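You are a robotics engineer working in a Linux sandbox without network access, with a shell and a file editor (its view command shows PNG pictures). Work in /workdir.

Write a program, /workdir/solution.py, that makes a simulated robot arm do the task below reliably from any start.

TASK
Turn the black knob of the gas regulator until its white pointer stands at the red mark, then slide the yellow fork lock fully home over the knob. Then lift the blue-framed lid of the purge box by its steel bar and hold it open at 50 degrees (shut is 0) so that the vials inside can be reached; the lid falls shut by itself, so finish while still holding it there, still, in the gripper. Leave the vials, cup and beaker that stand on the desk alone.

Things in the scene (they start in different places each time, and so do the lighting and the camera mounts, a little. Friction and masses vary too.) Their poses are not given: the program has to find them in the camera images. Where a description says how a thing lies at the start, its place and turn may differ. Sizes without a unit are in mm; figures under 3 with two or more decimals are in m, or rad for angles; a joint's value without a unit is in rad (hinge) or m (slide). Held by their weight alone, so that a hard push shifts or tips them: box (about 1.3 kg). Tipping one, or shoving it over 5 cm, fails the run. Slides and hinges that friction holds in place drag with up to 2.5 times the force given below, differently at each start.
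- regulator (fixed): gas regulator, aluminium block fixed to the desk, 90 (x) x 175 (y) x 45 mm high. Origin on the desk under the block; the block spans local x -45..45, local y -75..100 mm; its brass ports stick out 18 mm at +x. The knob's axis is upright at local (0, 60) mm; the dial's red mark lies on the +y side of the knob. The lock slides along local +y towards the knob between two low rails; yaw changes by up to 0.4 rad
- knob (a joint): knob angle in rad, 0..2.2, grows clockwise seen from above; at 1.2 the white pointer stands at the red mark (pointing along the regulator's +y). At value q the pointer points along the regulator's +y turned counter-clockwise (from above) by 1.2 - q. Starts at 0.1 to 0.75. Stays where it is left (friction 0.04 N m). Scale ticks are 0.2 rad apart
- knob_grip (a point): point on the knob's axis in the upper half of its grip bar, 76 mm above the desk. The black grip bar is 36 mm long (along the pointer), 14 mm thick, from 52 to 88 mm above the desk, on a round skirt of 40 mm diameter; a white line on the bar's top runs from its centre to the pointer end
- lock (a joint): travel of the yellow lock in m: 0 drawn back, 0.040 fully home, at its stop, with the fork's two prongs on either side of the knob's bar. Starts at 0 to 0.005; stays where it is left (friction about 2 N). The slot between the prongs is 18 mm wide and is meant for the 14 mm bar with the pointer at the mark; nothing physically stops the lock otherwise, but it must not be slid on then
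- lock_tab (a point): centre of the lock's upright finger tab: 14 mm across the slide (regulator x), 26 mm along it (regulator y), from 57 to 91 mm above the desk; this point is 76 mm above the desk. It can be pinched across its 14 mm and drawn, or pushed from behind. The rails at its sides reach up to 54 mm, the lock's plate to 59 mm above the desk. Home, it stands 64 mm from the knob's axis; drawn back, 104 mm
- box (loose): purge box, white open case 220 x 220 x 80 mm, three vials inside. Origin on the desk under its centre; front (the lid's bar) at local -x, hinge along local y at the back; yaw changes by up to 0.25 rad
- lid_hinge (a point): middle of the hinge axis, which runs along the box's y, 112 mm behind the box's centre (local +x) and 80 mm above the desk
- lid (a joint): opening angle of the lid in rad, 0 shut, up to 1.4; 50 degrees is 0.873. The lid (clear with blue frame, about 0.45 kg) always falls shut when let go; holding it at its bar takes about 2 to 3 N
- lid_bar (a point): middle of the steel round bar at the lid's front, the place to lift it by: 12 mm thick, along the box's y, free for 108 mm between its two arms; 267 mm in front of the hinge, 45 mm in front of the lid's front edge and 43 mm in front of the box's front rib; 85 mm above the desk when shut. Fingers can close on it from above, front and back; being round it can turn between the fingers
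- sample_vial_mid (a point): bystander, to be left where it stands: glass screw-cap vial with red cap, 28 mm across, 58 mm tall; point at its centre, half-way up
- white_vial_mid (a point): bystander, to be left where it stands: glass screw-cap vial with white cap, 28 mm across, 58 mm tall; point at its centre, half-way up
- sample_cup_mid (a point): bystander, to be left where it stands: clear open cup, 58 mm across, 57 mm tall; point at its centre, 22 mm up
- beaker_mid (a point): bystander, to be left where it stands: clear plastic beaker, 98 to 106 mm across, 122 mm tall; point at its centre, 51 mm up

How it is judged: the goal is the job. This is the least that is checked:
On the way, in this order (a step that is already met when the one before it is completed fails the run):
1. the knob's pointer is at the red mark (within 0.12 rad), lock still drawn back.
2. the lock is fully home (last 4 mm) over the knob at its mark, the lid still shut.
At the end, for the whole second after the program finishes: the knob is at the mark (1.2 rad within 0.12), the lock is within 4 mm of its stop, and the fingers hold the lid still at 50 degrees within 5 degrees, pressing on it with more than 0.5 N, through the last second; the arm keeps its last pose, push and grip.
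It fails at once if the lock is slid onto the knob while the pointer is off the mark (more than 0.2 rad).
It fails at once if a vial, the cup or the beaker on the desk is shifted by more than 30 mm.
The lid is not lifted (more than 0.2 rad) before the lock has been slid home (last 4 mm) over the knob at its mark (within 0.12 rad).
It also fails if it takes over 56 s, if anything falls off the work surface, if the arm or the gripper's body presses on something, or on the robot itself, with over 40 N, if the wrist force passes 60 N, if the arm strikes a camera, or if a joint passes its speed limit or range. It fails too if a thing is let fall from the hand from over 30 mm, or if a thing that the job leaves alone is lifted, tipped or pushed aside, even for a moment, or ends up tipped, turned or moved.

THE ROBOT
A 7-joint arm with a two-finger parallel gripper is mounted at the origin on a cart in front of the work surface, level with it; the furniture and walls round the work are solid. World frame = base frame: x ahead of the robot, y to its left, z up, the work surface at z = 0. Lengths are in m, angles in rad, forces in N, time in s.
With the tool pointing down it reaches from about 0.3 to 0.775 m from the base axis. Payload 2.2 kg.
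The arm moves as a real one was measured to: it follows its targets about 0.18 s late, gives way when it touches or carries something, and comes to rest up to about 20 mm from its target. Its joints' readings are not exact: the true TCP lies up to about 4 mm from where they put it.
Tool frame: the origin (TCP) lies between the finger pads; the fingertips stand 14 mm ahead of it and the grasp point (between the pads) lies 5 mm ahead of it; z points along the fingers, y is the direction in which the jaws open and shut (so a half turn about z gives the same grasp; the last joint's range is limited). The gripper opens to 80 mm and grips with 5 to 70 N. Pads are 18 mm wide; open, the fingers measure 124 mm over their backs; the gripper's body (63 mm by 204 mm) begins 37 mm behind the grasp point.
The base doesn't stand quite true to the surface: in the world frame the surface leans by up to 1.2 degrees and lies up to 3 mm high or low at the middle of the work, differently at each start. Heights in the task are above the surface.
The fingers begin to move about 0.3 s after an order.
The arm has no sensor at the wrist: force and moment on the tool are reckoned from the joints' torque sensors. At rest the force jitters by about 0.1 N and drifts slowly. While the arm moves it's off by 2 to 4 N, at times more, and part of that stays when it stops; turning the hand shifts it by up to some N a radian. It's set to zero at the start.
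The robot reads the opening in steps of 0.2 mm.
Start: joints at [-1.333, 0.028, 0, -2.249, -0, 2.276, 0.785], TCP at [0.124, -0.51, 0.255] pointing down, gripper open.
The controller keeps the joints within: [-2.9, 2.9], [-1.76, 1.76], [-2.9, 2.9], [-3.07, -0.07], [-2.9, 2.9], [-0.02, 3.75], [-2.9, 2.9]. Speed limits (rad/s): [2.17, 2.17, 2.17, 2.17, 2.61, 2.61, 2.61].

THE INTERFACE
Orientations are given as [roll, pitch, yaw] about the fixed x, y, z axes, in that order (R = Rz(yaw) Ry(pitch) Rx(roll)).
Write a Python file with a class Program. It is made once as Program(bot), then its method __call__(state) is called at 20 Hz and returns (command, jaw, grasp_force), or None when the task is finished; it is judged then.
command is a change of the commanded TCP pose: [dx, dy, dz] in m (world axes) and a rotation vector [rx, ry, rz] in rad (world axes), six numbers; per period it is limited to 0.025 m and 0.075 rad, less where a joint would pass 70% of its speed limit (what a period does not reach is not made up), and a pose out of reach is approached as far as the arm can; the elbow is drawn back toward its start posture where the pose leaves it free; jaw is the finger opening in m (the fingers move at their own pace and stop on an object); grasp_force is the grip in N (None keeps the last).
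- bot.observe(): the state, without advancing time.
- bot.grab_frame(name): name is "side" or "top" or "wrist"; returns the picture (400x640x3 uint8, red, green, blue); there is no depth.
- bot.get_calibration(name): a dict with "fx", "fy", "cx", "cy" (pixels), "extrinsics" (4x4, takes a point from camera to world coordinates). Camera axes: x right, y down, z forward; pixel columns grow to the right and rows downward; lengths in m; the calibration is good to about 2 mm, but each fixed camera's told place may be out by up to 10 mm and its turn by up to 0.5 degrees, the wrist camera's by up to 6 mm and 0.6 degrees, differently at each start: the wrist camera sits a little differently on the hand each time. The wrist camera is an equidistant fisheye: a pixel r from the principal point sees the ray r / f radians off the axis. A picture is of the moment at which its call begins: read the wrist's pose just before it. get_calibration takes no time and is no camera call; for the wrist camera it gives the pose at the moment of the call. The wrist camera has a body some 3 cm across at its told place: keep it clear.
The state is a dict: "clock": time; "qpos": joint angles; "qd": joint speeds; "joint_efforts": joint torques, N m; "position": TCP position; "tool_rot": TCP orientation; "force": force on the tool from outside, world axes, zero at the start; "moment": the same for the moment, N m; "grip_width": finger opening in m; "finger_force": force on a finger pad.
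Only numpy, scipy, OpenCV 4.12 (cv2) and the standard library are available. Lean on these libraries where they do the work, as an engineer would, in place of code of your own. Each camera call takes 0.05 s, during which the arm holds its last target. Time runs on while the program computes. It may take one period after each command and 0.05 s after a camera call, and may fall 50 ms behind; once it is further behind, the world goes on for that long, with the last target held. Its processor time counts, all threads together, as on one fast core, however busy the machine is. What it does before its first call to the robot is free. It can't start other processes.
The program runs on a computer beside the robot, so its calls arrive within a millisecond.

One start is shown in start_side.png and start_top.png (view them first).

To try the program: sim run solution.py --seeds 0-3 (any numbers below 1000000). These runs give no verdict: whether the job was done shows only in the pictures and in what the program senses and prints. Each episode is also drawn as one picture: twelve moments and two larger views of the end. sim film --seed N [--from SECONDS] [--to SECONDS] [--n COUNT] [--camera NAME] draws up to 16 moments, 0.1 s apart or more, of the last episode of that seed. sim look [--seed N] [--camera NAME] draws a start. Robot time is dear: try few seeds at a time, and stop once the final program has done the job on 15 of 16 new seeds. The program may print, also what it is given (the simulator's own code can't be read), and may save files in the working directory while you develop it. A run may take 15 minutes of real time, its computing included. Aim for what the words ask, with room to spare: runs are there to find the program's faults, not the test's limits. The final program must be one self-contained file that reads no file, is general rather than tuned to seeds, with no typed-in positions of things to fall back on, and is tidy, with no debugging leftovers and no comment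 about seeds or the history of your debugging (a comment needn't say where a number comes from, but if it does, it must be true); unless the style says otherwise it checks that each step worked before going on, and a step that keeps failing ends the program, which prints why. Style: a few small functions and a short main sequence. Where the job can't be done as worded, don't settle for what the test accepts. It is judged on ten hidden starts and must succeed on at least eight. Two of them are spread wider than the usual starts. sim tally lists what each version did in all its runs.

```bash
cd /workdir; ls -la; sim --help; nproc; python3 -V
```

View /workdir/start_side.png

View /workdir/start_top.png

```text
total 648
drwxr-xr-x  3 agent agent   4096 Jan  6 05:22 .
drwxr-xr-x 23 root  root    4096 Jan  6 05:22 ..
drwxr-xr-x  2 agent agent   4096 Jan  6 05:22 pics
-rw-r--r--  1 agent agent 319343 Jan  1  1970 start_side.png
-rw-r--r--  1 agent agent 330727 Jan  1  1970 start_top.png
usage: sim [-h] {run,look,film,tally} ...

positional arguments:
  {run,look,film,tally}

options:
  -h, --help            show this help message and exit
4
Python 3.13.15
```

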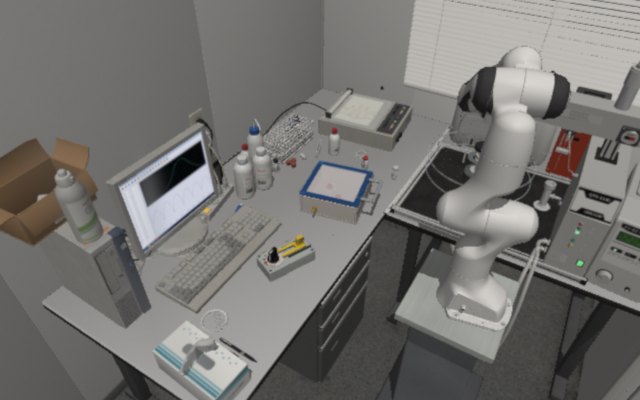

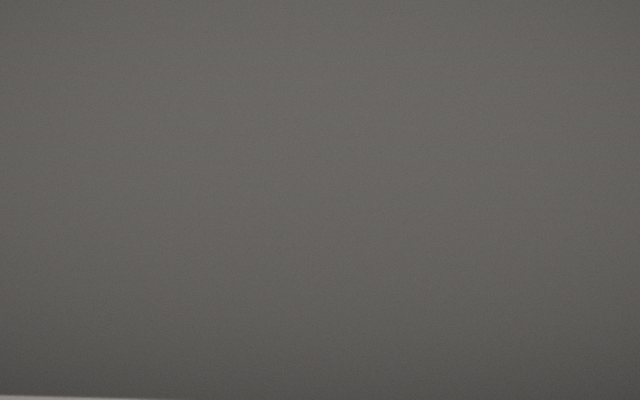

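```bash
cd /workdir; for c in run look film tally; do sim $c --help; done; ls pics; sim look --seed 1; sim look --seed 1 --camera wrist; sim look --seed 2 --camera top; python3 -c "import cv2,scipy,numpy;print(cv2.__version__,scipy.__version__,numpy.__version__)"; pip list 2>/dev/null
```

```text
usage: sim run [-h] [--seeds SEEDS] [--film] program

positional arguments:
  program

options:
  -h, --help     show this help message and exit
  --seeds SEEDS
  --film
usage: sim look [-h] [--seed SEED] [--camera CAMERA]

options:
  -h, --help       show this help message and exit
  --seed SEED
  --camera CAMERA
usage: sim film [-h] [--seed SEED] [--from START] [--to STOP] [--n N]
                [--camera CAMERA]

options:
  -h, --help       show this help message and exit
  --seed SEED
  --from START
  --to STOP
  --n N
  --camera CAMERA
usage: sim tally [-h] [program]

positional arguments:
  program

options:
  -h, --help  show this help message and exit
picture: /workdir/pics/look_1.png
picture: /workdir/pics/look_2.png
picture: /workdir/pics/look_3.png
4.12.0 1.16.1 2.3.5
```

View /workdir/pics/look_1.png

View /workdir/pics/look_2.png

View /workdir/pics/look_3.png

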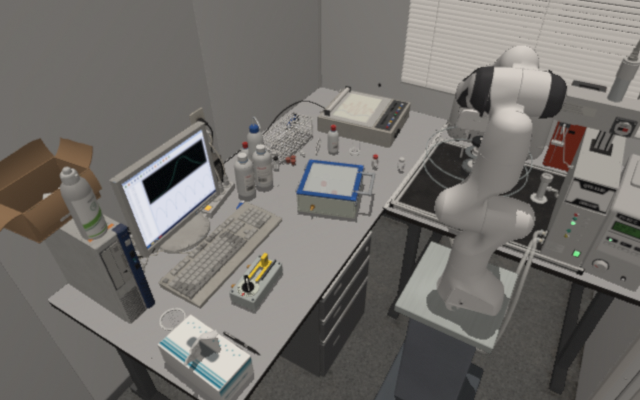

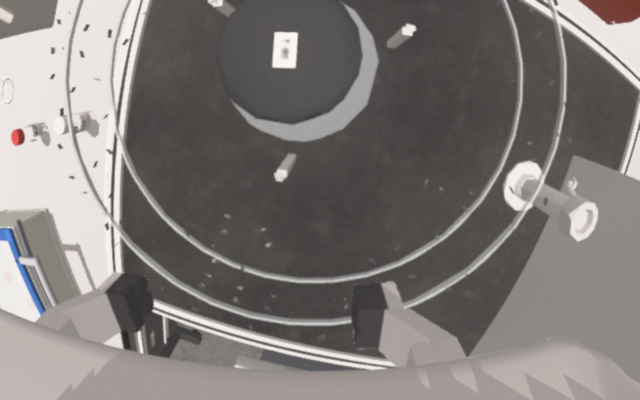

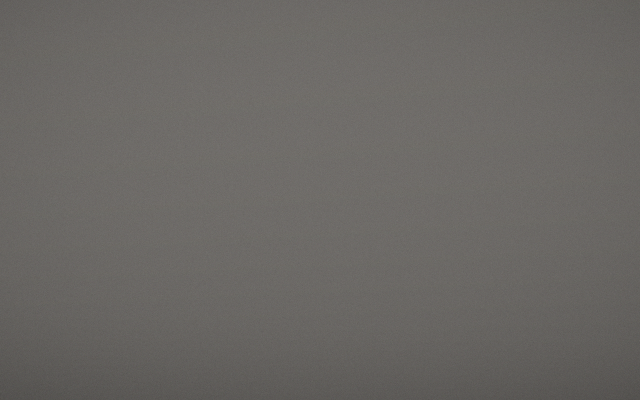

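```bash
cd /workdir; mkdir -p d; cat > probe0.py <<'E'
import numpy as np, cv2, pickle, time,os
np.set_printoptions(precision=4,suppress=True)
class Program:
    def __init__(s,bot):
        s.bot=bot
    def __call__(s,st):
        print(st)
        d={'st':st}
        for n in ('side','top','wrist'):
            c=s.bot.get_calibration(n); print(n,c)
            d[n]=(s.bot.grab_frame(n),c)
        pickle.dump(d,open('d/start_%d.pkl'%time.time_ns(),'wb'))
        return None
E
sim run probe0.py --seeds 0-7 | head -150; ls d
```

```text
seed 0: ran (1.45 s)
  peaks (forces smoothed over 0.04 s; joint_speed as a share of its limit): {'wrist_N': 0.04, 'joint_speed': 0.0}
  printed:
    {'clock': 0.0, 'qpos': array([-1.3331,  0.0276,  0.0001, -2.2527, -0.    ,  2.2766,  0.7854]), 'qd': array([-0.0024, -0.0008, -0.0016,  0.0003,  0.0014,  0.004 ,  0.0003]), 'joint_efforts': array([ -0.0701, -29.1911,  -0.0387,  21.5932,   0.481 ,   2.4548,
             0.0294]), 'position': array([ 0.1233, -0.5088,  0.2532]), 'tool_rot': array([-3.1416,  0.0036, -1.333 ]), 'force': array([0., 0., 0.]), 'moment': array([-0.0024, -0.0016, -0.0037]), 'finger_force': 0.0, 'grip_width': 0.08058499999999999}
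    side {'fx': 457.2163468482206, 'fy': 457.2163468482206, 'cx': 319.8432439160338, 'cy': 202.16479085938397, 'extrinsics': array([[-0.8541, -0.3268,  0.4046, -0.1148],
           [-0.5199,  0.5593, -0.6456,  0.9972],
           [-0.0153, -0.7618, -0.6476,  1.1398],
           [ 0.    ,  0.    ,  0.    ,  1.    ]])}
    top {'fx': 540.0165151812063, 'fy': 540.0165151812063, 'cx': 316.09706824359955, 'cy': 198.2447337714123, 'extrinsics': array([[ 0.0284, -0.7835,  0.6208, -0.698 ],
           [-0.9996, -0.0175,  0.0237, -0.0954],
           [-0.0077, -0.6212, -0.7836,  1.69  ],
           [ 0.    ,  0.    ,  0.    ,  1.    ]])}
    wrist {'fx': 309.70691628693146, 'fy': 309.70691628693146, 'cx': 319.76441219334095, 'cy': 194.99621073693183, 'extrinsics': array([[-0.9719, -0.2231, -0.0744,  0.1145],
           [-0.2352,  0.9211,  0.3101, -0.5805],
           [-0.0007,  0.3189, -0.9478,  0.3314],
           [ 0.    ,  0.    ,  0.    ,  1.    ]])}
seed 1: ran (1.45 s)
  peaks (forces smoothed over 0.04 s; joint_speed as a share of its limit): {'wrist_N': 0.09, 'joint_speed': 0.0}
  printed:
    {'clock': 0.0, 'qpos': array([-1.3331,  0.0276,  0.0001, -2.2527,  0.    ,  2.2766,  0.7854]), 'qd': array([-0.0021, -0.0004,  0.0026,  0.0018,  0.0015,  0.0016,  0.0011]), 'joint_efforts': array([  0.4839, -29.3643,   0.502 ,  21.5129,   0.4755,   2.4409,
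             0.0294]), 'position': array([ 0.1233, -0.5088,  0.2532]), 'tool_rot': array([-3.1416,  0.0036, -1.333 ]), 'force': array([0., 0., 0.]), 'moment': array([ 0.0036, -0.0083,  0.0024]), 'finger_force': 0.0, 'grip_width': 0.08058499999999999}
    side {'fx': 457.2163468482206, 'fy': 457.2163468482206, 'cx': 319.8432439160338, 'cy': 202.16479085938397, 'extrinsics': array([[-0.8623, -0.3386,  0.3766, -0.0784],
           [-0.5063,  0.56  , -0.6558,  1.0157],
           [ 0.0111, -0.7561, -0.6543,  1.1583],
           [ 0.    ,  0.    ,  0.    ,  1.    ]])}
    top {'fx': 540.0165151812063, 'fy': 540.0165151812063, 'cx': 316.09706824359955, 'cy': 198.2447337714123, 'extrinsics': array([[ 0.0061, -0.8018,  0.5976, -0.6757],
           [-0.9998,  0.0052,  0.0172, -0.0839],
           [-0.0169, -0.5976, -0.8016,  1.7003],
           [ 0.    ,  0.    ,  0.    ,  1.    ]])}
    wrist {'fx': 309.70691628693146, 'fy': 309.70691628693146, 'cx': 319.76441219334095, 'cy': 194.99621073693183, 'extrinsics': array([[-0.9719, -0.2231, -0.0744,  0.1145],
           [-0.2352,  0.9211,  0.3101, -0.5805],
           [-0.0007,  0.3189, -0.9478,  0.3314],
           [ 0.    ,  0.    ,  0.    ,  1.    ]])}
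seed 2: ran (1.45 s)
  peaks (forces smoothed over 0.04 s; joint_speed as a share of its limit): {'wrist_N': 0.07, 'joint_speed': 0.0}
  printed:
    {'clock': 0.0, 'qpos': array([-1.3331,  0.0276,  0.0001, -2.2527, -0.    ,  2.2766,  0.7854]), 'qd': array([ 0.0015,  0.0001,  0.0011, -0.0024,  0.0011,  0.0009,  0.0005]), 'joint_efforts': array([ -0.201 , -29.1505,  -0.1702,  21.6106,   0.4842,   2.4584,
             0.025 ]), 'position': array([ 0.1233, -0.5088,  0.2532]), 'tool_rot': array([-3.1416,  0.0036, -1.333 ]), 'force': array([0., 0., 0.]), 'moment': array([ 0.0009,  0.0047, -0.0026]), 'finger_force': 0.0, 'grip_width': 0.08058499999999999}
    side {'fx': 457.2163468482206, 'fy': 457.2163468482206, 'cx': 319.8432439160338, 'cy': 202.16479085938397, 'extrinsics': array([[-0.8501, -0.3226,  0.4163, -0.0954],
           [-0.5256,  0.5704, -0.6312,  0.9959],
           [-0.0338, -0.7554, -0.6544,  1.1563],
           [ 0.    ,  0.    ,  0.    ,  1.    ]])}
    top {'fx': 540.0165151812063, 'fy': 540.0165151812063, 'cx': 316.09706824359955, 'cy': 198.2447337714123, 'extrinsics': array([[ 0.0086, -0.7847,  0.6198, -0.72  ],
           [-0.9994,  0.0145,  0.0323, -0.119 ],
           [-0.0344, -0.6197, -0.7841,  1.7071],
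           [ 0.    ,  0.    ,  0.    ,  1.    ]])}
    wrist {'fx': 309.70691628693146, 'fy': 309.70691628693146, 'cx': 319.76441219334095, 'cy': 194.99621073693183, 'extrinsics': array([[-0.9719, -0.2231, -0.0744,  0.1145],
           [-0.2352,  0.9211,  0.3101, -0.5805],
           [-0.0007,  0.3189, -0.9478,  0.3314],
           [ 0.    ,  0.    ,  0.    ,  1.    ]])}
seed 3: ran (1.45 s)
  peaks (forces smoothed over 0.04 s; joint_speed as a share of its limit): {'wrist_N': 0.1, 'joint_speed': 0.0}
  printed:
    {'clock': 0.0, 'qpos': array([-1.3331,  0.0276,  0.0001, -2.2527,  0.    ,  2.2766,  0.7854]), 'qd': array([ 0.0002,  0.0014, -0.0002, -0.0008, -0.    , -0.0012, -0.0001]), 'joint_efforts': array([ -0.5938, -29.407 ,  -0.5559,  21.4828,   0.4836,   2.4412,
             0.0309]), 'position': array([ 0.1233, -0.5088,  0.2532]), 'tool_rot': array([-3.1416,  0.0036, -1.333 ]), 'force': array([0., 0., 0.]), 'moment': array([-0.0024, -0.0033, -0.0051]), 'finger_force': 0.0, 'grip_width': 0.08058499999999999}
    side {'fx': 457.2163468482206, 'fy': 457.2163468482206, 'cx': 319.8432439160338, 'cy': 202.16479085938397, 'extrinsics': array([[-0.8291, -0.3609,  0.4269, -0.1382],
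           [-0.559 ,  0.529 , -0.6385,  1.0046],
           [ 0.0046, -0.768 , -0.6404,  1.132 ],
           [ 0.    ,  0.    ,  0.    ,  1.    ]])}
    top {'fx': 540.0165151812063, 'fy': 540.0165151812063, 'cx': 316.09706824359955, 'cy': 198.2447337714123, 'extrinsics': array([[ 0.0292, -0.778 ,  0.6276, -0.7328],
           [-0.9995, -0.0179,  0.0243, -0.1052],
           [-0.0077, -0.628 , -0.7782,  1.6789],
           [ 0.    ,  0.    ,  0.    ,  1.    ]])}
    wrist {'fx': 309.70691628693146, 'fy': 309.70691628693146, 'cx': 319.76441219334095, 'cy': 194.99621073693183, 'extrinsics': array([[-0.9719, -0.2231, -0.0744,  0.1145],
           [-0.2352,  0.9211,  0.3101, -0.5805],
           [-0.0007,  0.3189, -0.9478,  0.3314],
           [ 0.    ,  0.    ,  0.    ,  1.    ]])}
seed 4: ran (1.45 s)
  peaks (forces smoothed over 0.04 s; joint_speed as a share of its limit): {'wrist_N': 0.07, 'joint_speed': 0.0}
  printed:
    {'clock': 0.0, 'qpos': array([-1.3331,  0.0276,  0.0001, -2.2527,  0.    ,  2.2766,  0.7854]), 'qd': array([-0.0007, -0.0005, -0.0011,  0.0012,  0.001 , -0.    , -0.0001]), 'joint_efforts': array([  0.3679, -29.4513,   0.3823,  21.4737,   0.4709,   2.4394,
             0.0241]), 'position': array([ 0.1233, -0.5088,  0.2532]), 'tool_rot': array([-3.1416,  0.0036, -1.333 ]), 'force': array([0., 0., 0.]), 'moment': array([ 0.0095, -0.0068,  0.0102]), 'finger_force': 0.0, 'grip_width': 0.08058499999999999}
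    side {'fx': 457.2163468482206, 'fy': 457.2163468482206, 'cx': 319.8432439160338, 'cy': 202.16479085938397, 'extrinsics': array([[-0.8364, -0.3729,  0.4017, -0.0951],
           [-0.5472,  0.524 , -0.6527,  1.0184],
           [ 0.0329, -0.7657, -0.6424,  1.1565],
           [ 0.    ,  0.    ,  0.    ,  1.    ]])}
    top {'fx': 540.0165151812063, 'fy': 540.0165151812063, 'cx': 316.09706824359955, 'cy': 198.2447337714123, 'extrinsics': array([[-0.0072, -0.7914,  0.6112, -0.6809],
           [-0.9999,  0.0147,  0.0073, -0.0822],
           [-0.0147, -0.6111, -0.7914,  1.6923],
           [ 0.    ,  0.    ,  0.    ,  1.    ]])}
    wrist {'fx': 309.70691628693146, 'fy': 309.70691628693146, 'cx': 319.76441219334095, 'cy': 194.99621073693183, 'extrinsics': array([[-0.9719, -0.2231, -0.0744,  0.1145],
           [-0.2352,  0.9211,  0.3101, -0.5805],
           [-0.0007,  0.3189, -0.9478,  0.3314],
           [ 0.    ,  0.    ,  0.    ,  1.    ]])}
seed 5: ran (1.45 s)
  peaks (forces smoothed over 0.04 s; joint_speed as a share of its limit): {'wrist_N': 0.04, 'joint_speed': 0.0}
  printed:
    {'clock': 0.0, 'qpos': array([-1.3331,  0.0276,  0.0001, -2.2527,  0.    ,  2.2766,  0.7854]), 'qd': array([-0.0012, -0.0024,  0.0007, -0.0004,  0.0009, -0.0028, -0.0014]), 'joint_efforts': array([ -0.1142, -29.0613,  -0.0839,  21.6468,   0.4822,   2.4641,
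             0.031 ]), 'position': array([ 0.1233, -0.5088,  0.2531]), 'tool_rot': array([-3.1416,  0.0036, -1.333 ]), 'force': array([0., 0., 0.]), 'moment': array([-0.0008,  0.0021,  0.0034]), 'finger_force': 0.0, 'grip_width': 0.08058499999999999}
    side {'fx': 457.2163468482206, 'fy': 457.2163468482206, 'cx': 319.8432439160338, 'cy': 202.16479085938397, 'extrinsics': array([[-0.8573, -0.3255,  0.3988, -0.0883],
           [-0.5141,  0.5826, -0.6295,  0.9841],
           [-0.0274, -0.7448, -0.6668,  1.1543],
           [ 0.    ,  0.    ,  0.    ,  1.    ]])}
    top {'fx': 540.0165151812063, 'fy': 540.0165151812063, 'cx': 316.09706824359955, 'cy': 198.2447337714123, 'extrinsics': array([[ 0.0084, -0.7825,  0.6226, -0.7244],
           [-0.9996,  0.0106,  0.0267, -0.118 ],
           [-0.0275, -0.6225, -0.7821,  1.7044],
           [ 0.    ,  0.    ,  0.    ,  1.    ]])}
    wrist {'fx': 309.70691628693146, 'fy': 309.70691628693146, 'cx': 319.76441219334095, 'cy': 194.99621073693183, 'extrinsics': array([[-0.9719, -0.2231, -0.0744,  0.1145],
           [-0.2352,  0.9211,  0.3101, -0.5805],
           [-0.0007,  0.3189, -0.9478,  0.3314],
           [ 0.    ,  0.    ,  0.    ,  1.    ]])}
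seed 6: ran (1.45 s)
  peaks (forces smoothed over 0.04 s; joint_speed as a share of its limit): {'wrist_N': 0.05, 'joint_speed': 0.0}
  printed:
    {'clock': 0.0, 'qpos': array([-1.3331,  0.0276,  0.0001, -2.2527, -0.    ,  2.2766,  0.7854]), 'qd': array([ 0.0001, -0.0014, -0.0008,  0.0008,  0.0007, -0.0003,  0.    ]), 'joint_efforts': array([  0.3866, -29.2786,   0.4015,  21.5497,   0.4711,   2.4488,
             0.0264]), 'position': array([ 0.1233, -0.5088,  0.2532]), 'tool_rot': array([-3.1416,  0.0036, -1.333 ]), 'force': array([0., 0., 0.]), 'moment': array([0.0042, 0.0015, 0.0019]), 'finger_force': 0.0, 'grip_width': 0.08058499999999999}
    side {'fx': 457.2163468482206, 'fy': 457.2163468482206, 'cx': 319.8432439160338, 'cy': 202.16479085938397, 'extrinsics': array([[-0.8416, -0.362 ,  0.401 , -0.0974],
           [-0.5401,  0.5536, -0.6339,  1.0045],
           [ 0.0075, -0.75  , -0.6614,  1.1681],
           [ 0.    ,  0.    ,  0.    ,  1.    ]])}
    top {'fx': 540.0165151812063, 'fy': 540.0165151812063, 'cx': 316.09706824359955, 'cy': 198.2447337714123, 'extrinsics': array([[ 0.0603, -0.7968,  0.6012, -0.6945],
           [-0.9981, -0.0562,  0.0256, -0.1124],
           [ 0.0134, -0.6016, -0.7987,  1.7297],
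           [ 0.    ,  0.    ,  0.    ,  1.    ]])}
    wrist {'fx': 309.70691628693146, 'fy': 309.70691628693146, 'cx': 319.76441219334095, 'cy': 194.99621073693183, 'extrinsics': array([[-0.9719, -0.2231, -0.0744,  0.1145],
           [-0.2352,  0.9211,  0.3101, -0.5805],
           [-0.0007,  0.3189, -0.9478,  0.3314],
           [ 0.    ,  0.    ,  0.    ,  1.    ]])}
seed 7: ran (1.45 s)
  peaks (forces smoothed over 0.04 s; joint_speed as a share of its limit): {'wrist_N': 0.06, 'joint_speed': 0.0}
  printed:
    {'clock': 0.0, 'qpos': array([-1.3331,  0.0276,  0.0001, -2.2527,  0.    ,  2.2766,  0.7854]), 'qd': array([ 0.0001, -0.    ,  0.0018, -0.0014,  0.0008,  0.0013, -0.0008]), 'joint_efforts': array([ -0.3755, -29.131 ,  -0.3511,  21.6232,   0.4842,   2.4555,
             0.0298]), 'position': array([ 0.1233, -0.5088,  0.2531]), 'tool_rot': array([-3.1416,  0.0036, -1.333 ]), 'force': array([0., 0., 0.]), 'moment': array([-0.0051,  0.0034,  0.0092]), 'finger_force': 0.0, 'grip_width': 0.08058499999999999}
    side {'fx': 457.2163468482206, 'fy': 457.2163468482206, 'cx': 319.8432439160338, 'cy': 202.16479085938397, 'extrinsics': array([[-0.8324, -0.3581,  0.423 , -0.125 ],
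           [-0.5542,  0.5372, -0.6358,  0.9747],
           [ 0.0005, -0.7637, -0.6456,  1.1336],
           [ 0.    ,  0.    ,  0.    ,  1.    ]])}
    top {'fx': 540.0165151812063, 'fy': 540.0165151812063, 'cx': 316.09706824359955, 'cy': 198.2447337714123, 'extrinsics': array([[-0.0071, -0.7769,  0.6296, -0.7191],
           [-0.9996,  0.0237,  0.0179, -0.1061],
           [-0.0288, -0.6292, -0.7767,  1.6662],
           [ 0.    ,  0.    ,  0.    ,  1.    ]])}
    wrist {'fx': 309.70691628693146, 'fy': 309.70691628693146, 'cx': 319.76441219334095, 'cy': 194.99621073693183, 'extrinsics': array([[-0.9719, -0.2231, -0.0744,  0.1145],
           [-0.2352,  0.9211,  0.3101, -0.5805],
           [-0.0007,  0.3189, -0.9478,  0.3314],
           [ 0.    ,  0.    ,  0.    ,  1.    ]])}
8 run
start_1799212992105263374.pkl
start_1799212992518391540.pkl
start_1799212993842312767.pkl
start_1799212993984012748.pkl
start_1799212997250649125.pkl
start_1799212997478090797.pkl
start_1799212998460265510.pkl
start_1799212998889044447.pkl
```

```bash
cd /workdir; cat > v0.py <<'E'
import pickle,glob,cv2,numpy as np
from scipy.spatial.transform import Rotation as Ro
np.set_printoptions(precision=4,suppress=True)
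ims=[]
for f in sorted(glob.glob('d/start*')):
    d=pickle.load(open(f,'rb')); im,c=d['side']
    ims.append(cv2.resize(im[130:330,200:420,::-1],None,fx=2.2,fy=2.2,interpolation=cv2.INTER_CUBIC))
    hsv=cv2.cvtColor(im,cv2.COLOR_RGB2HSV)
    for nm,m,z in (('y',cv2.inRange(hsv,(20,130,90),(35,255,255)),.06),('b',cv2.inRange(hsv,(100,150,60),(120,255,255)),.08)):
        n,l,st,ce=cv2.connectedComponentsWithStats(m)
        for i in range(1,n):
            if st[i,4]>25:
                E=c['extrinsics'];r=E[:3,:3]@[(ce[i,0]-c['cx'])/c['fx'],(ce[i,1]-c['cy'])/c['fy'],1]
                print(nm,st[i],E[:3,3]+r*(z-E[2,3])/r[2])
    print()
cv2.imwrite('v.png',np.vstack([np.hstack(ims[:4]),np.hstack(ims[4:])]))
T=np.eye(4);T[:3,:3]=Ro.from_euler('xyz',d['st']['tool_rot']).as_matrix();T[:3,3]=d['st']['position']
print(np.linalg.inv(T)@d['wrist'][1]['extrinsics'])
E
python3 v0.py
```

View /workdir/v.png

```text
y [248 253  24  28 207] [0.5561 0.2777 0.06  ]
b [251 126   7   6  38] [ 1.0426 -0.342   0.08  ]
b [297 160  60  41 268] [ 0.5805 -0.137   0.08  ]
b [321 162  42   9  60] [ 0.5672 -0.3141  0.08  ]
b [354 174   7  16  56] [ 0.4809 -0.242   0.08  ]

y [283 256  27  25 192] [0.4953 0.2402 0.06  ]
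b [259 127   8   7  42] [ 1.0656 -0.3276  0.08  ]
b [331 148  69  39 273] [ 0.5622 -0.3127  0.08  ]
b [360 178  26   6  53] [ 0.4813 -0.2474  0.08  ]

y [260 246  15  29 181] [0.5554 0.2632 0.06  ]
b [263 119   8   7  46] [ 1.082  -0.3789  0.08  ]
b [301 155  76  46 365] [ 0.6039 -0.2008  0.08  ]
b [339 187  26   9  77] [ 0.5019 -0.1636  0.08  ]

y [263 265  27  27 202] [0.4859 0.2891 0.06  ]
b [252 130   8   6  43] [ 1.0352 -0.319   0.08  ]
b [283 161  71  43 415] [ 0.6078 -0.1477  0.08  ]

y [294 254  22  26 161] [0.4531 0.1937 0.06  ]
b [296 168  57  45 170] [ 0.6006 -0.1086  0.08  ]
b [353 187  11  16  43] [ 0.4857 -0.1956  0.08  ]

y [292 244  15  28 179] [0.4903 0.2024 0.06  ]
b [255 121   8   7  39] [ 1.0566 -0.3414  0.08  ]
b [311 158  73  45 376] [ 0.5387 -0.1625  0.08  ]
b [369 176  11  17  64] [ 0.4314 -0.2125  0.08  ]

y [263 248  29  22 177] [0.5337 0.2417 0.06  ]
b [259 120   8   7  46] [ 1.0654 -0.349   0.08  ]
b [297 171  65  42 418] [ 0.5676 -0.0829  0.08  ]
b [356 183   5  19  68] [ 0.473  -0.1611  0.08  ]

y [272 237  23  25 179] [0.5435 0.1741 0.06  ]
b [257 124   7   5  26] [ 1.0771 -0.3512  0.08  ]
b [311 163  30  32  98] [ 0.6289 -0.1825  0.08  ]

[[-0.0003 -0.9489 -0.3155  0.0673]
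 [ 1.     -0.0001 -0.0007  0.0255]
 [ 0.0007 -0.3155  0.9489 -0.0785]
 [ 0.      0.      0.      1.    ]]
```

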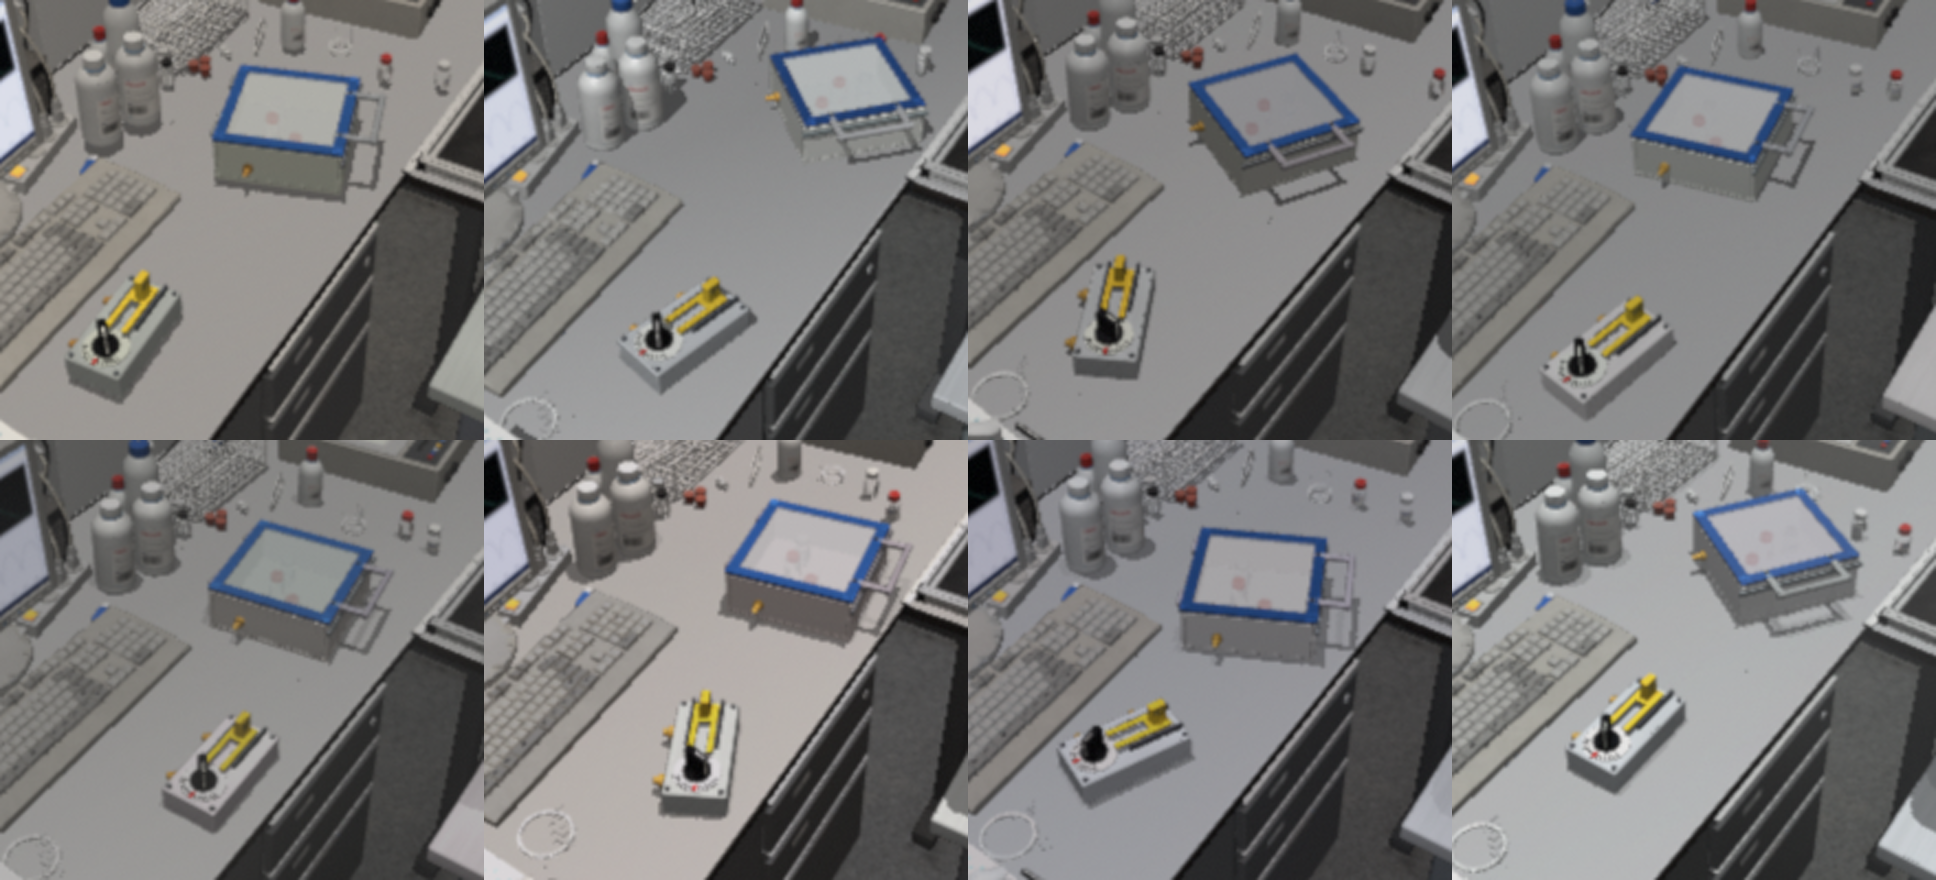

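```bash
cd /workdir; cat > probe1.py <<'E'
import numpy as np, cv2, pickle, time,os
from scipy.spatial.transform import Rotation as Ro
np.set_printoptions(precision=4,suppress=True)
def down(y): return Ro.from_euler('xyz',[np.pi,0,y])
class Program:
    def __init__(s,bot):
        s.bot=bot; s.g=s.main(); s.log=[]; s.fr=[]; s.jaw=.08
    def __call__(s,st):
        s.st=st
        return next(s.g,None)
    def move(s,p,yaw,T,hold=1.0):
        p0=s.p.copy(); y0=s.y; p=np.array(p); n=int(T*20)
        for i in range(1,n+1+int(hold*20)):
            u=min(i/n,1); u=u*u*(3-2*u)
            q=p0+(p-p0)*u; y=y0+(yaw-y0)*u
            c=np.r_[q-s.p,0,0,y-s.y]; s.p=q; s.y=y
            s.log.append((s.st,q,y))
            yield c,s.jaw,20
        print(round(s.st['clock'],2),p,yaw,'err',(s.st['position']-p)*1e3,(Ro.from_euler('xyz',s.st['tool_rot'])*down(yaw).inv()).as_rotvec(),s.st['force'],s.st['qpos'])
    def snap(s,n='wrist'):
        st=s.bot.observe(); c=s.bot.get_calibration(n); s.fr.append((n,s.bot.grab_frame(n),c,st))
    def main(s):
        s.p=s.st['position'].copy(); s.y=s.st['tool_rot'][2]
        s.snap('side'); s.snap()
        im,c=s.fr[0][1:3]
        hsv=cv2.cvtColor(im,cv2.COLOR_RGB2HSV)
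        n,l,st,ce=cv2.connectedComponentsWithStats(cv2.inRange(hsv,(20,130,90),(35,255,255)))
        i=1+st[1:,4].argmax();E=c['extrinsics'];r=E[:3,:3]@[(ce[i,0]-c['cx'])/c['fx'],(ce[i,1]-c['cy'])/c['fy'],1]
        R=E[:3,3]+r*(.06-E[2,3])/r[2]
        yield from s.move([.3,-.42,.32],-.8,1.2,0)
        yield from s.move([.48,-.2,.28],0,1.2); s.snap()
        yield from s.move([.43,-.2,.22],np.pi/2,1.8); s.snap()
        yield from s.move([.41,-.17,.16],np.pi/2,1.); s.snap()
        yield from s.move([R[0],R[1]+.03,.22],np.pi/2,2.); s.snap()
        yield from s.move([R[0],R[1]+.03,.14],np.pi/2,1.); s.snap()
        yield from s.move([R[0],R[1]+.06,.14],2.4,1.); s.snap()
        s.jaw=.04
        yield from s.move([R[0],R[1]+.03,.16],0,2.5); s.snap()
        s.jaw=0
        yield from s.move([R[0]+.005,R[1]+.03,.16],0,.5); s.snap()
        yield from s.move([R[0]+.01,R[1]+.03,.16],0,.5); s.snap()
        pickle.dump((s.fr,s.log),open('d/p1_%.3f_%.3f.pkl'%tuple(R[:2]),'wb'))
E
sim run probe1.py --seeds 0-1; ls d
```

```text
seed 0: ran (23.55 s)
  peaks (forces smoothed over 0.04 s; joint_speed as a share of its limit): {'wrist_N': 1.48, 'joint_speed': 0.51}
  printed:
    1.3 [ 0.3  -0.42  0.32] -0.8 err [ -9.4481  -5.5206 -12.0406] [-0.0148  0.0029 -0.0582] [-4.7122 -0.6833  0.5886] [-1.1189 -0.0751  0.1481 -2.2256 -0.      2.1615  0.6725]
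    3.5 [ 0.48 -0.2   0.28] 0 err [-6.4695  3.5446 -2.0598] [ 0.0017  0.0041 -0.0202] [-8.4055 -4.006  -1.3232] [-0.6429 -0.0389  0.2482 -2.2619  0.0121  2.2198  0.4034]
    6.35 [ 0.43 -0.2   0.22] 1.5707963267948966 err [ 2.6374  0.0925 -4.4165] [ 0.0128  0.0133 -0.0222] [ -5.3634 -15.4872  -0.3898] [-0.5021 -0.0305  0.0678 -2.4343  0.0121  2.3865 -1.2063]
    8.4 [ 0.41 -0.17  0.16] 1.5707963267948966 err [-1.6521 -0.6079 -0.2619] [0.011  0.0086 0.0139] [ -3.2775 -14.8859  -0.9037] [-0.4481  0.0045  0.0513 -2.5796  0.0121  2.5719 -1.2063]
    11.45 [0.4859 0.3191 0.22  ] 1.5707963267948966 err [-2.7638 -3.6457 -4.7478] [ 0.0057 -0.0116  0.0116] [ -7.1422 -13.7975  -0.6032] [ 0.3266  0.2303  0.259  -2.103  -0.0833  2.337  -0.1609]
    13.5 [0.4859 0.3191 0.14  ] 1.5707963267948966 err [-0.4022 -2.6429 -3.8677] [-0.0106  0.0052  0.0086] [ -5.2438 -13.7228   0.6907] [ 0.4647  0.3815  0.1145 -2.1043 -0.0785  2.4719 -0.1609]
    15.55 [0.4859 0.3491 0.14  ] 2.4 err [-5.1949 -4.0841 -2.5974] [ 0.0008 -0.0055 -0.0168] [ -0.4172 -16.3348  -1.5654] [ 0.481   0.4046  0.1437 -2.0687 -0.0952  2.4723 -0.9101]
    19.1 [0.4859 0.3191 0.16  ] 0 err [ 5.9617  2.11   -8.5771] [ 0.0017 -0.0088  0.0156] [-8.2523 -4.63   -1.3511] [ 0.744   0.3674 -0.1675 -2.0864  0.0893  2.4554  1.2887]
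    20.65 [0.4909 0.3191 0.16  ] 0 err [ 1.6593  0.5733 -9.1494] [ 0.0078 -0.0028  0.0131] [-8.484  -3.37   -0.5294] [ 0.6759  0.3653 -0.1026 -2.0864  0.0658  2.4554  1.3017]
    22.2 [0.4959 0.3191 0.16  ] 0 err [-1.554  -1.2139 -8.9941] [ 0.0092 -0.0024  0.0133] [-9.2371 -2.5624 -0.246 ] [ 0.6358  0.365  -0.0665 -2.0848  0.0477  2.4554  1.3091]
seed 1: ran (23.55 s)
  peaks (forces smoothed over 0.04 s; joint_speed as a share of its limit): {'wrist_N': 1.54, 'joint_speed': 0.51}
  printed:
    1.3 [ 0.3  -0.42  0.32] -0.8 err [ -9.4471  -5.518  -12.039 ] [-0.0148  0.0029 -0.0582] [1.7393 3.5986 1.7771] [-1.1189 -0.0751  0.1481 -2.2256  0.      2.1615  0.6725]
    3.5 [ 0.48 -0.2   0.28] 0 err [-6.4675  3.5445 -2.054 ] [ 0.0017  0.0041 -0.0202] [ 0.6688  8.8906 -0.9398] [-0.6429 -0.0389  0.2482 -2.2619  0.0121  2.2198  0.4034]
    6.35 [ 0.43 -0.2   0.22] 1.5707963267948966 err [ 2.6397  0.0903 -4.4116] [ 0.0128  0.0133 -0.0222] [-5.0354  9.9894  2.6988] [-0.5021 -0.0305  0.0678 -2.4343  0.0121  2.3864 -1.2063]
    8.4 [ 0.41 -0.17  0.16] 1.5707963267948966 err [-1.6537 -0.6069 -0.2616] [0.011  0.0086 0.0139] [-5.6801  9.214   2.0906] [-0.4481  0.0045  0.0513 -2.5796  0.0121  2.5719 -1.2063]
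    11.45 [0.5561 0.3077 0.22  ] 1.5707963267948966 err [-2.467  -3.6371 -5.1348] [ 0.0003 -0.014   0.0122] [-3.9194 10.6903  0.3335] [ 0.3153  0.3774  0.2041 -1.8828 -0.1056  2.2628 -0.2257]
    13.5 [0.5561 0.3077 0.14  ] 1.5707963267948966 err [-0.7348 -1.9849 -4.3072] [-0.0119  0.0045 -0.0058] [-5.5124 10.9071  4.0427] [ 0.4223  0.5138  0.088  -1.8829 -0.075   2.384  -0.2257]
    15.55 [0.5561 0.3377 0.14  ] 2.4 err [-5.0808 -3.8416 -3.0388] [-0.0015 -0.007  -0.0158] [-8.5356  7.6234 -0.4319] [ 0.4239  0.5348  0.1312 -1.8508 -0.1044  2.3842 -0.9862]
    19.1 [0.5561 0.3077 0.16  ] 0 err [ 5.9582  2.2049 -8.5404] [ 0.0047 -0.0081  0.0136] [2.6298 6.1861 0.4136] [ 0.6718  0.5052 -0.1811 -1.863   0.1252  2.3667  1.1959]
    20.65 [0.5611 0.3077 0.16  ] 0 err [ 1.5273  0.3538 -9.0587] [ 0.0063 -0.0039  0.0137] [1.6856 5.7201 0.238 ] [ 0.5987  0.5011 -0.106  -1.863   0.0779  2.3667  1.222 ]
    22.2 [0.5661 0.3077 0.16  ] 0 err [-1.6896 -1.0809 -8.6245] [ 0.008  -0.0041  0.0139] [1.4467 5.6166 0.3158] [ 0.5581  0.5007 -0.0662 -1.8602  0.0527  2.3667  1.2341]
seed 0 drawn, picture: /workdir/pics/film_10_0.png
seed 1 drawn, picture: /workdir/pics/film_10_1.png
2 run
p1_0.486_0.289.pkl
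p1_0.556_0.278.pkl
start_1799212992105263374.pkl
start_1799212992518391540.pkl
start_1799212993842312767.pkl
start_1799212993984012748.pkl
start_1799212997250649125.pkl
start_1799212997478090797.pkl
start_1799212998460265510.pkl
start_1799212998889044447.pkl
```

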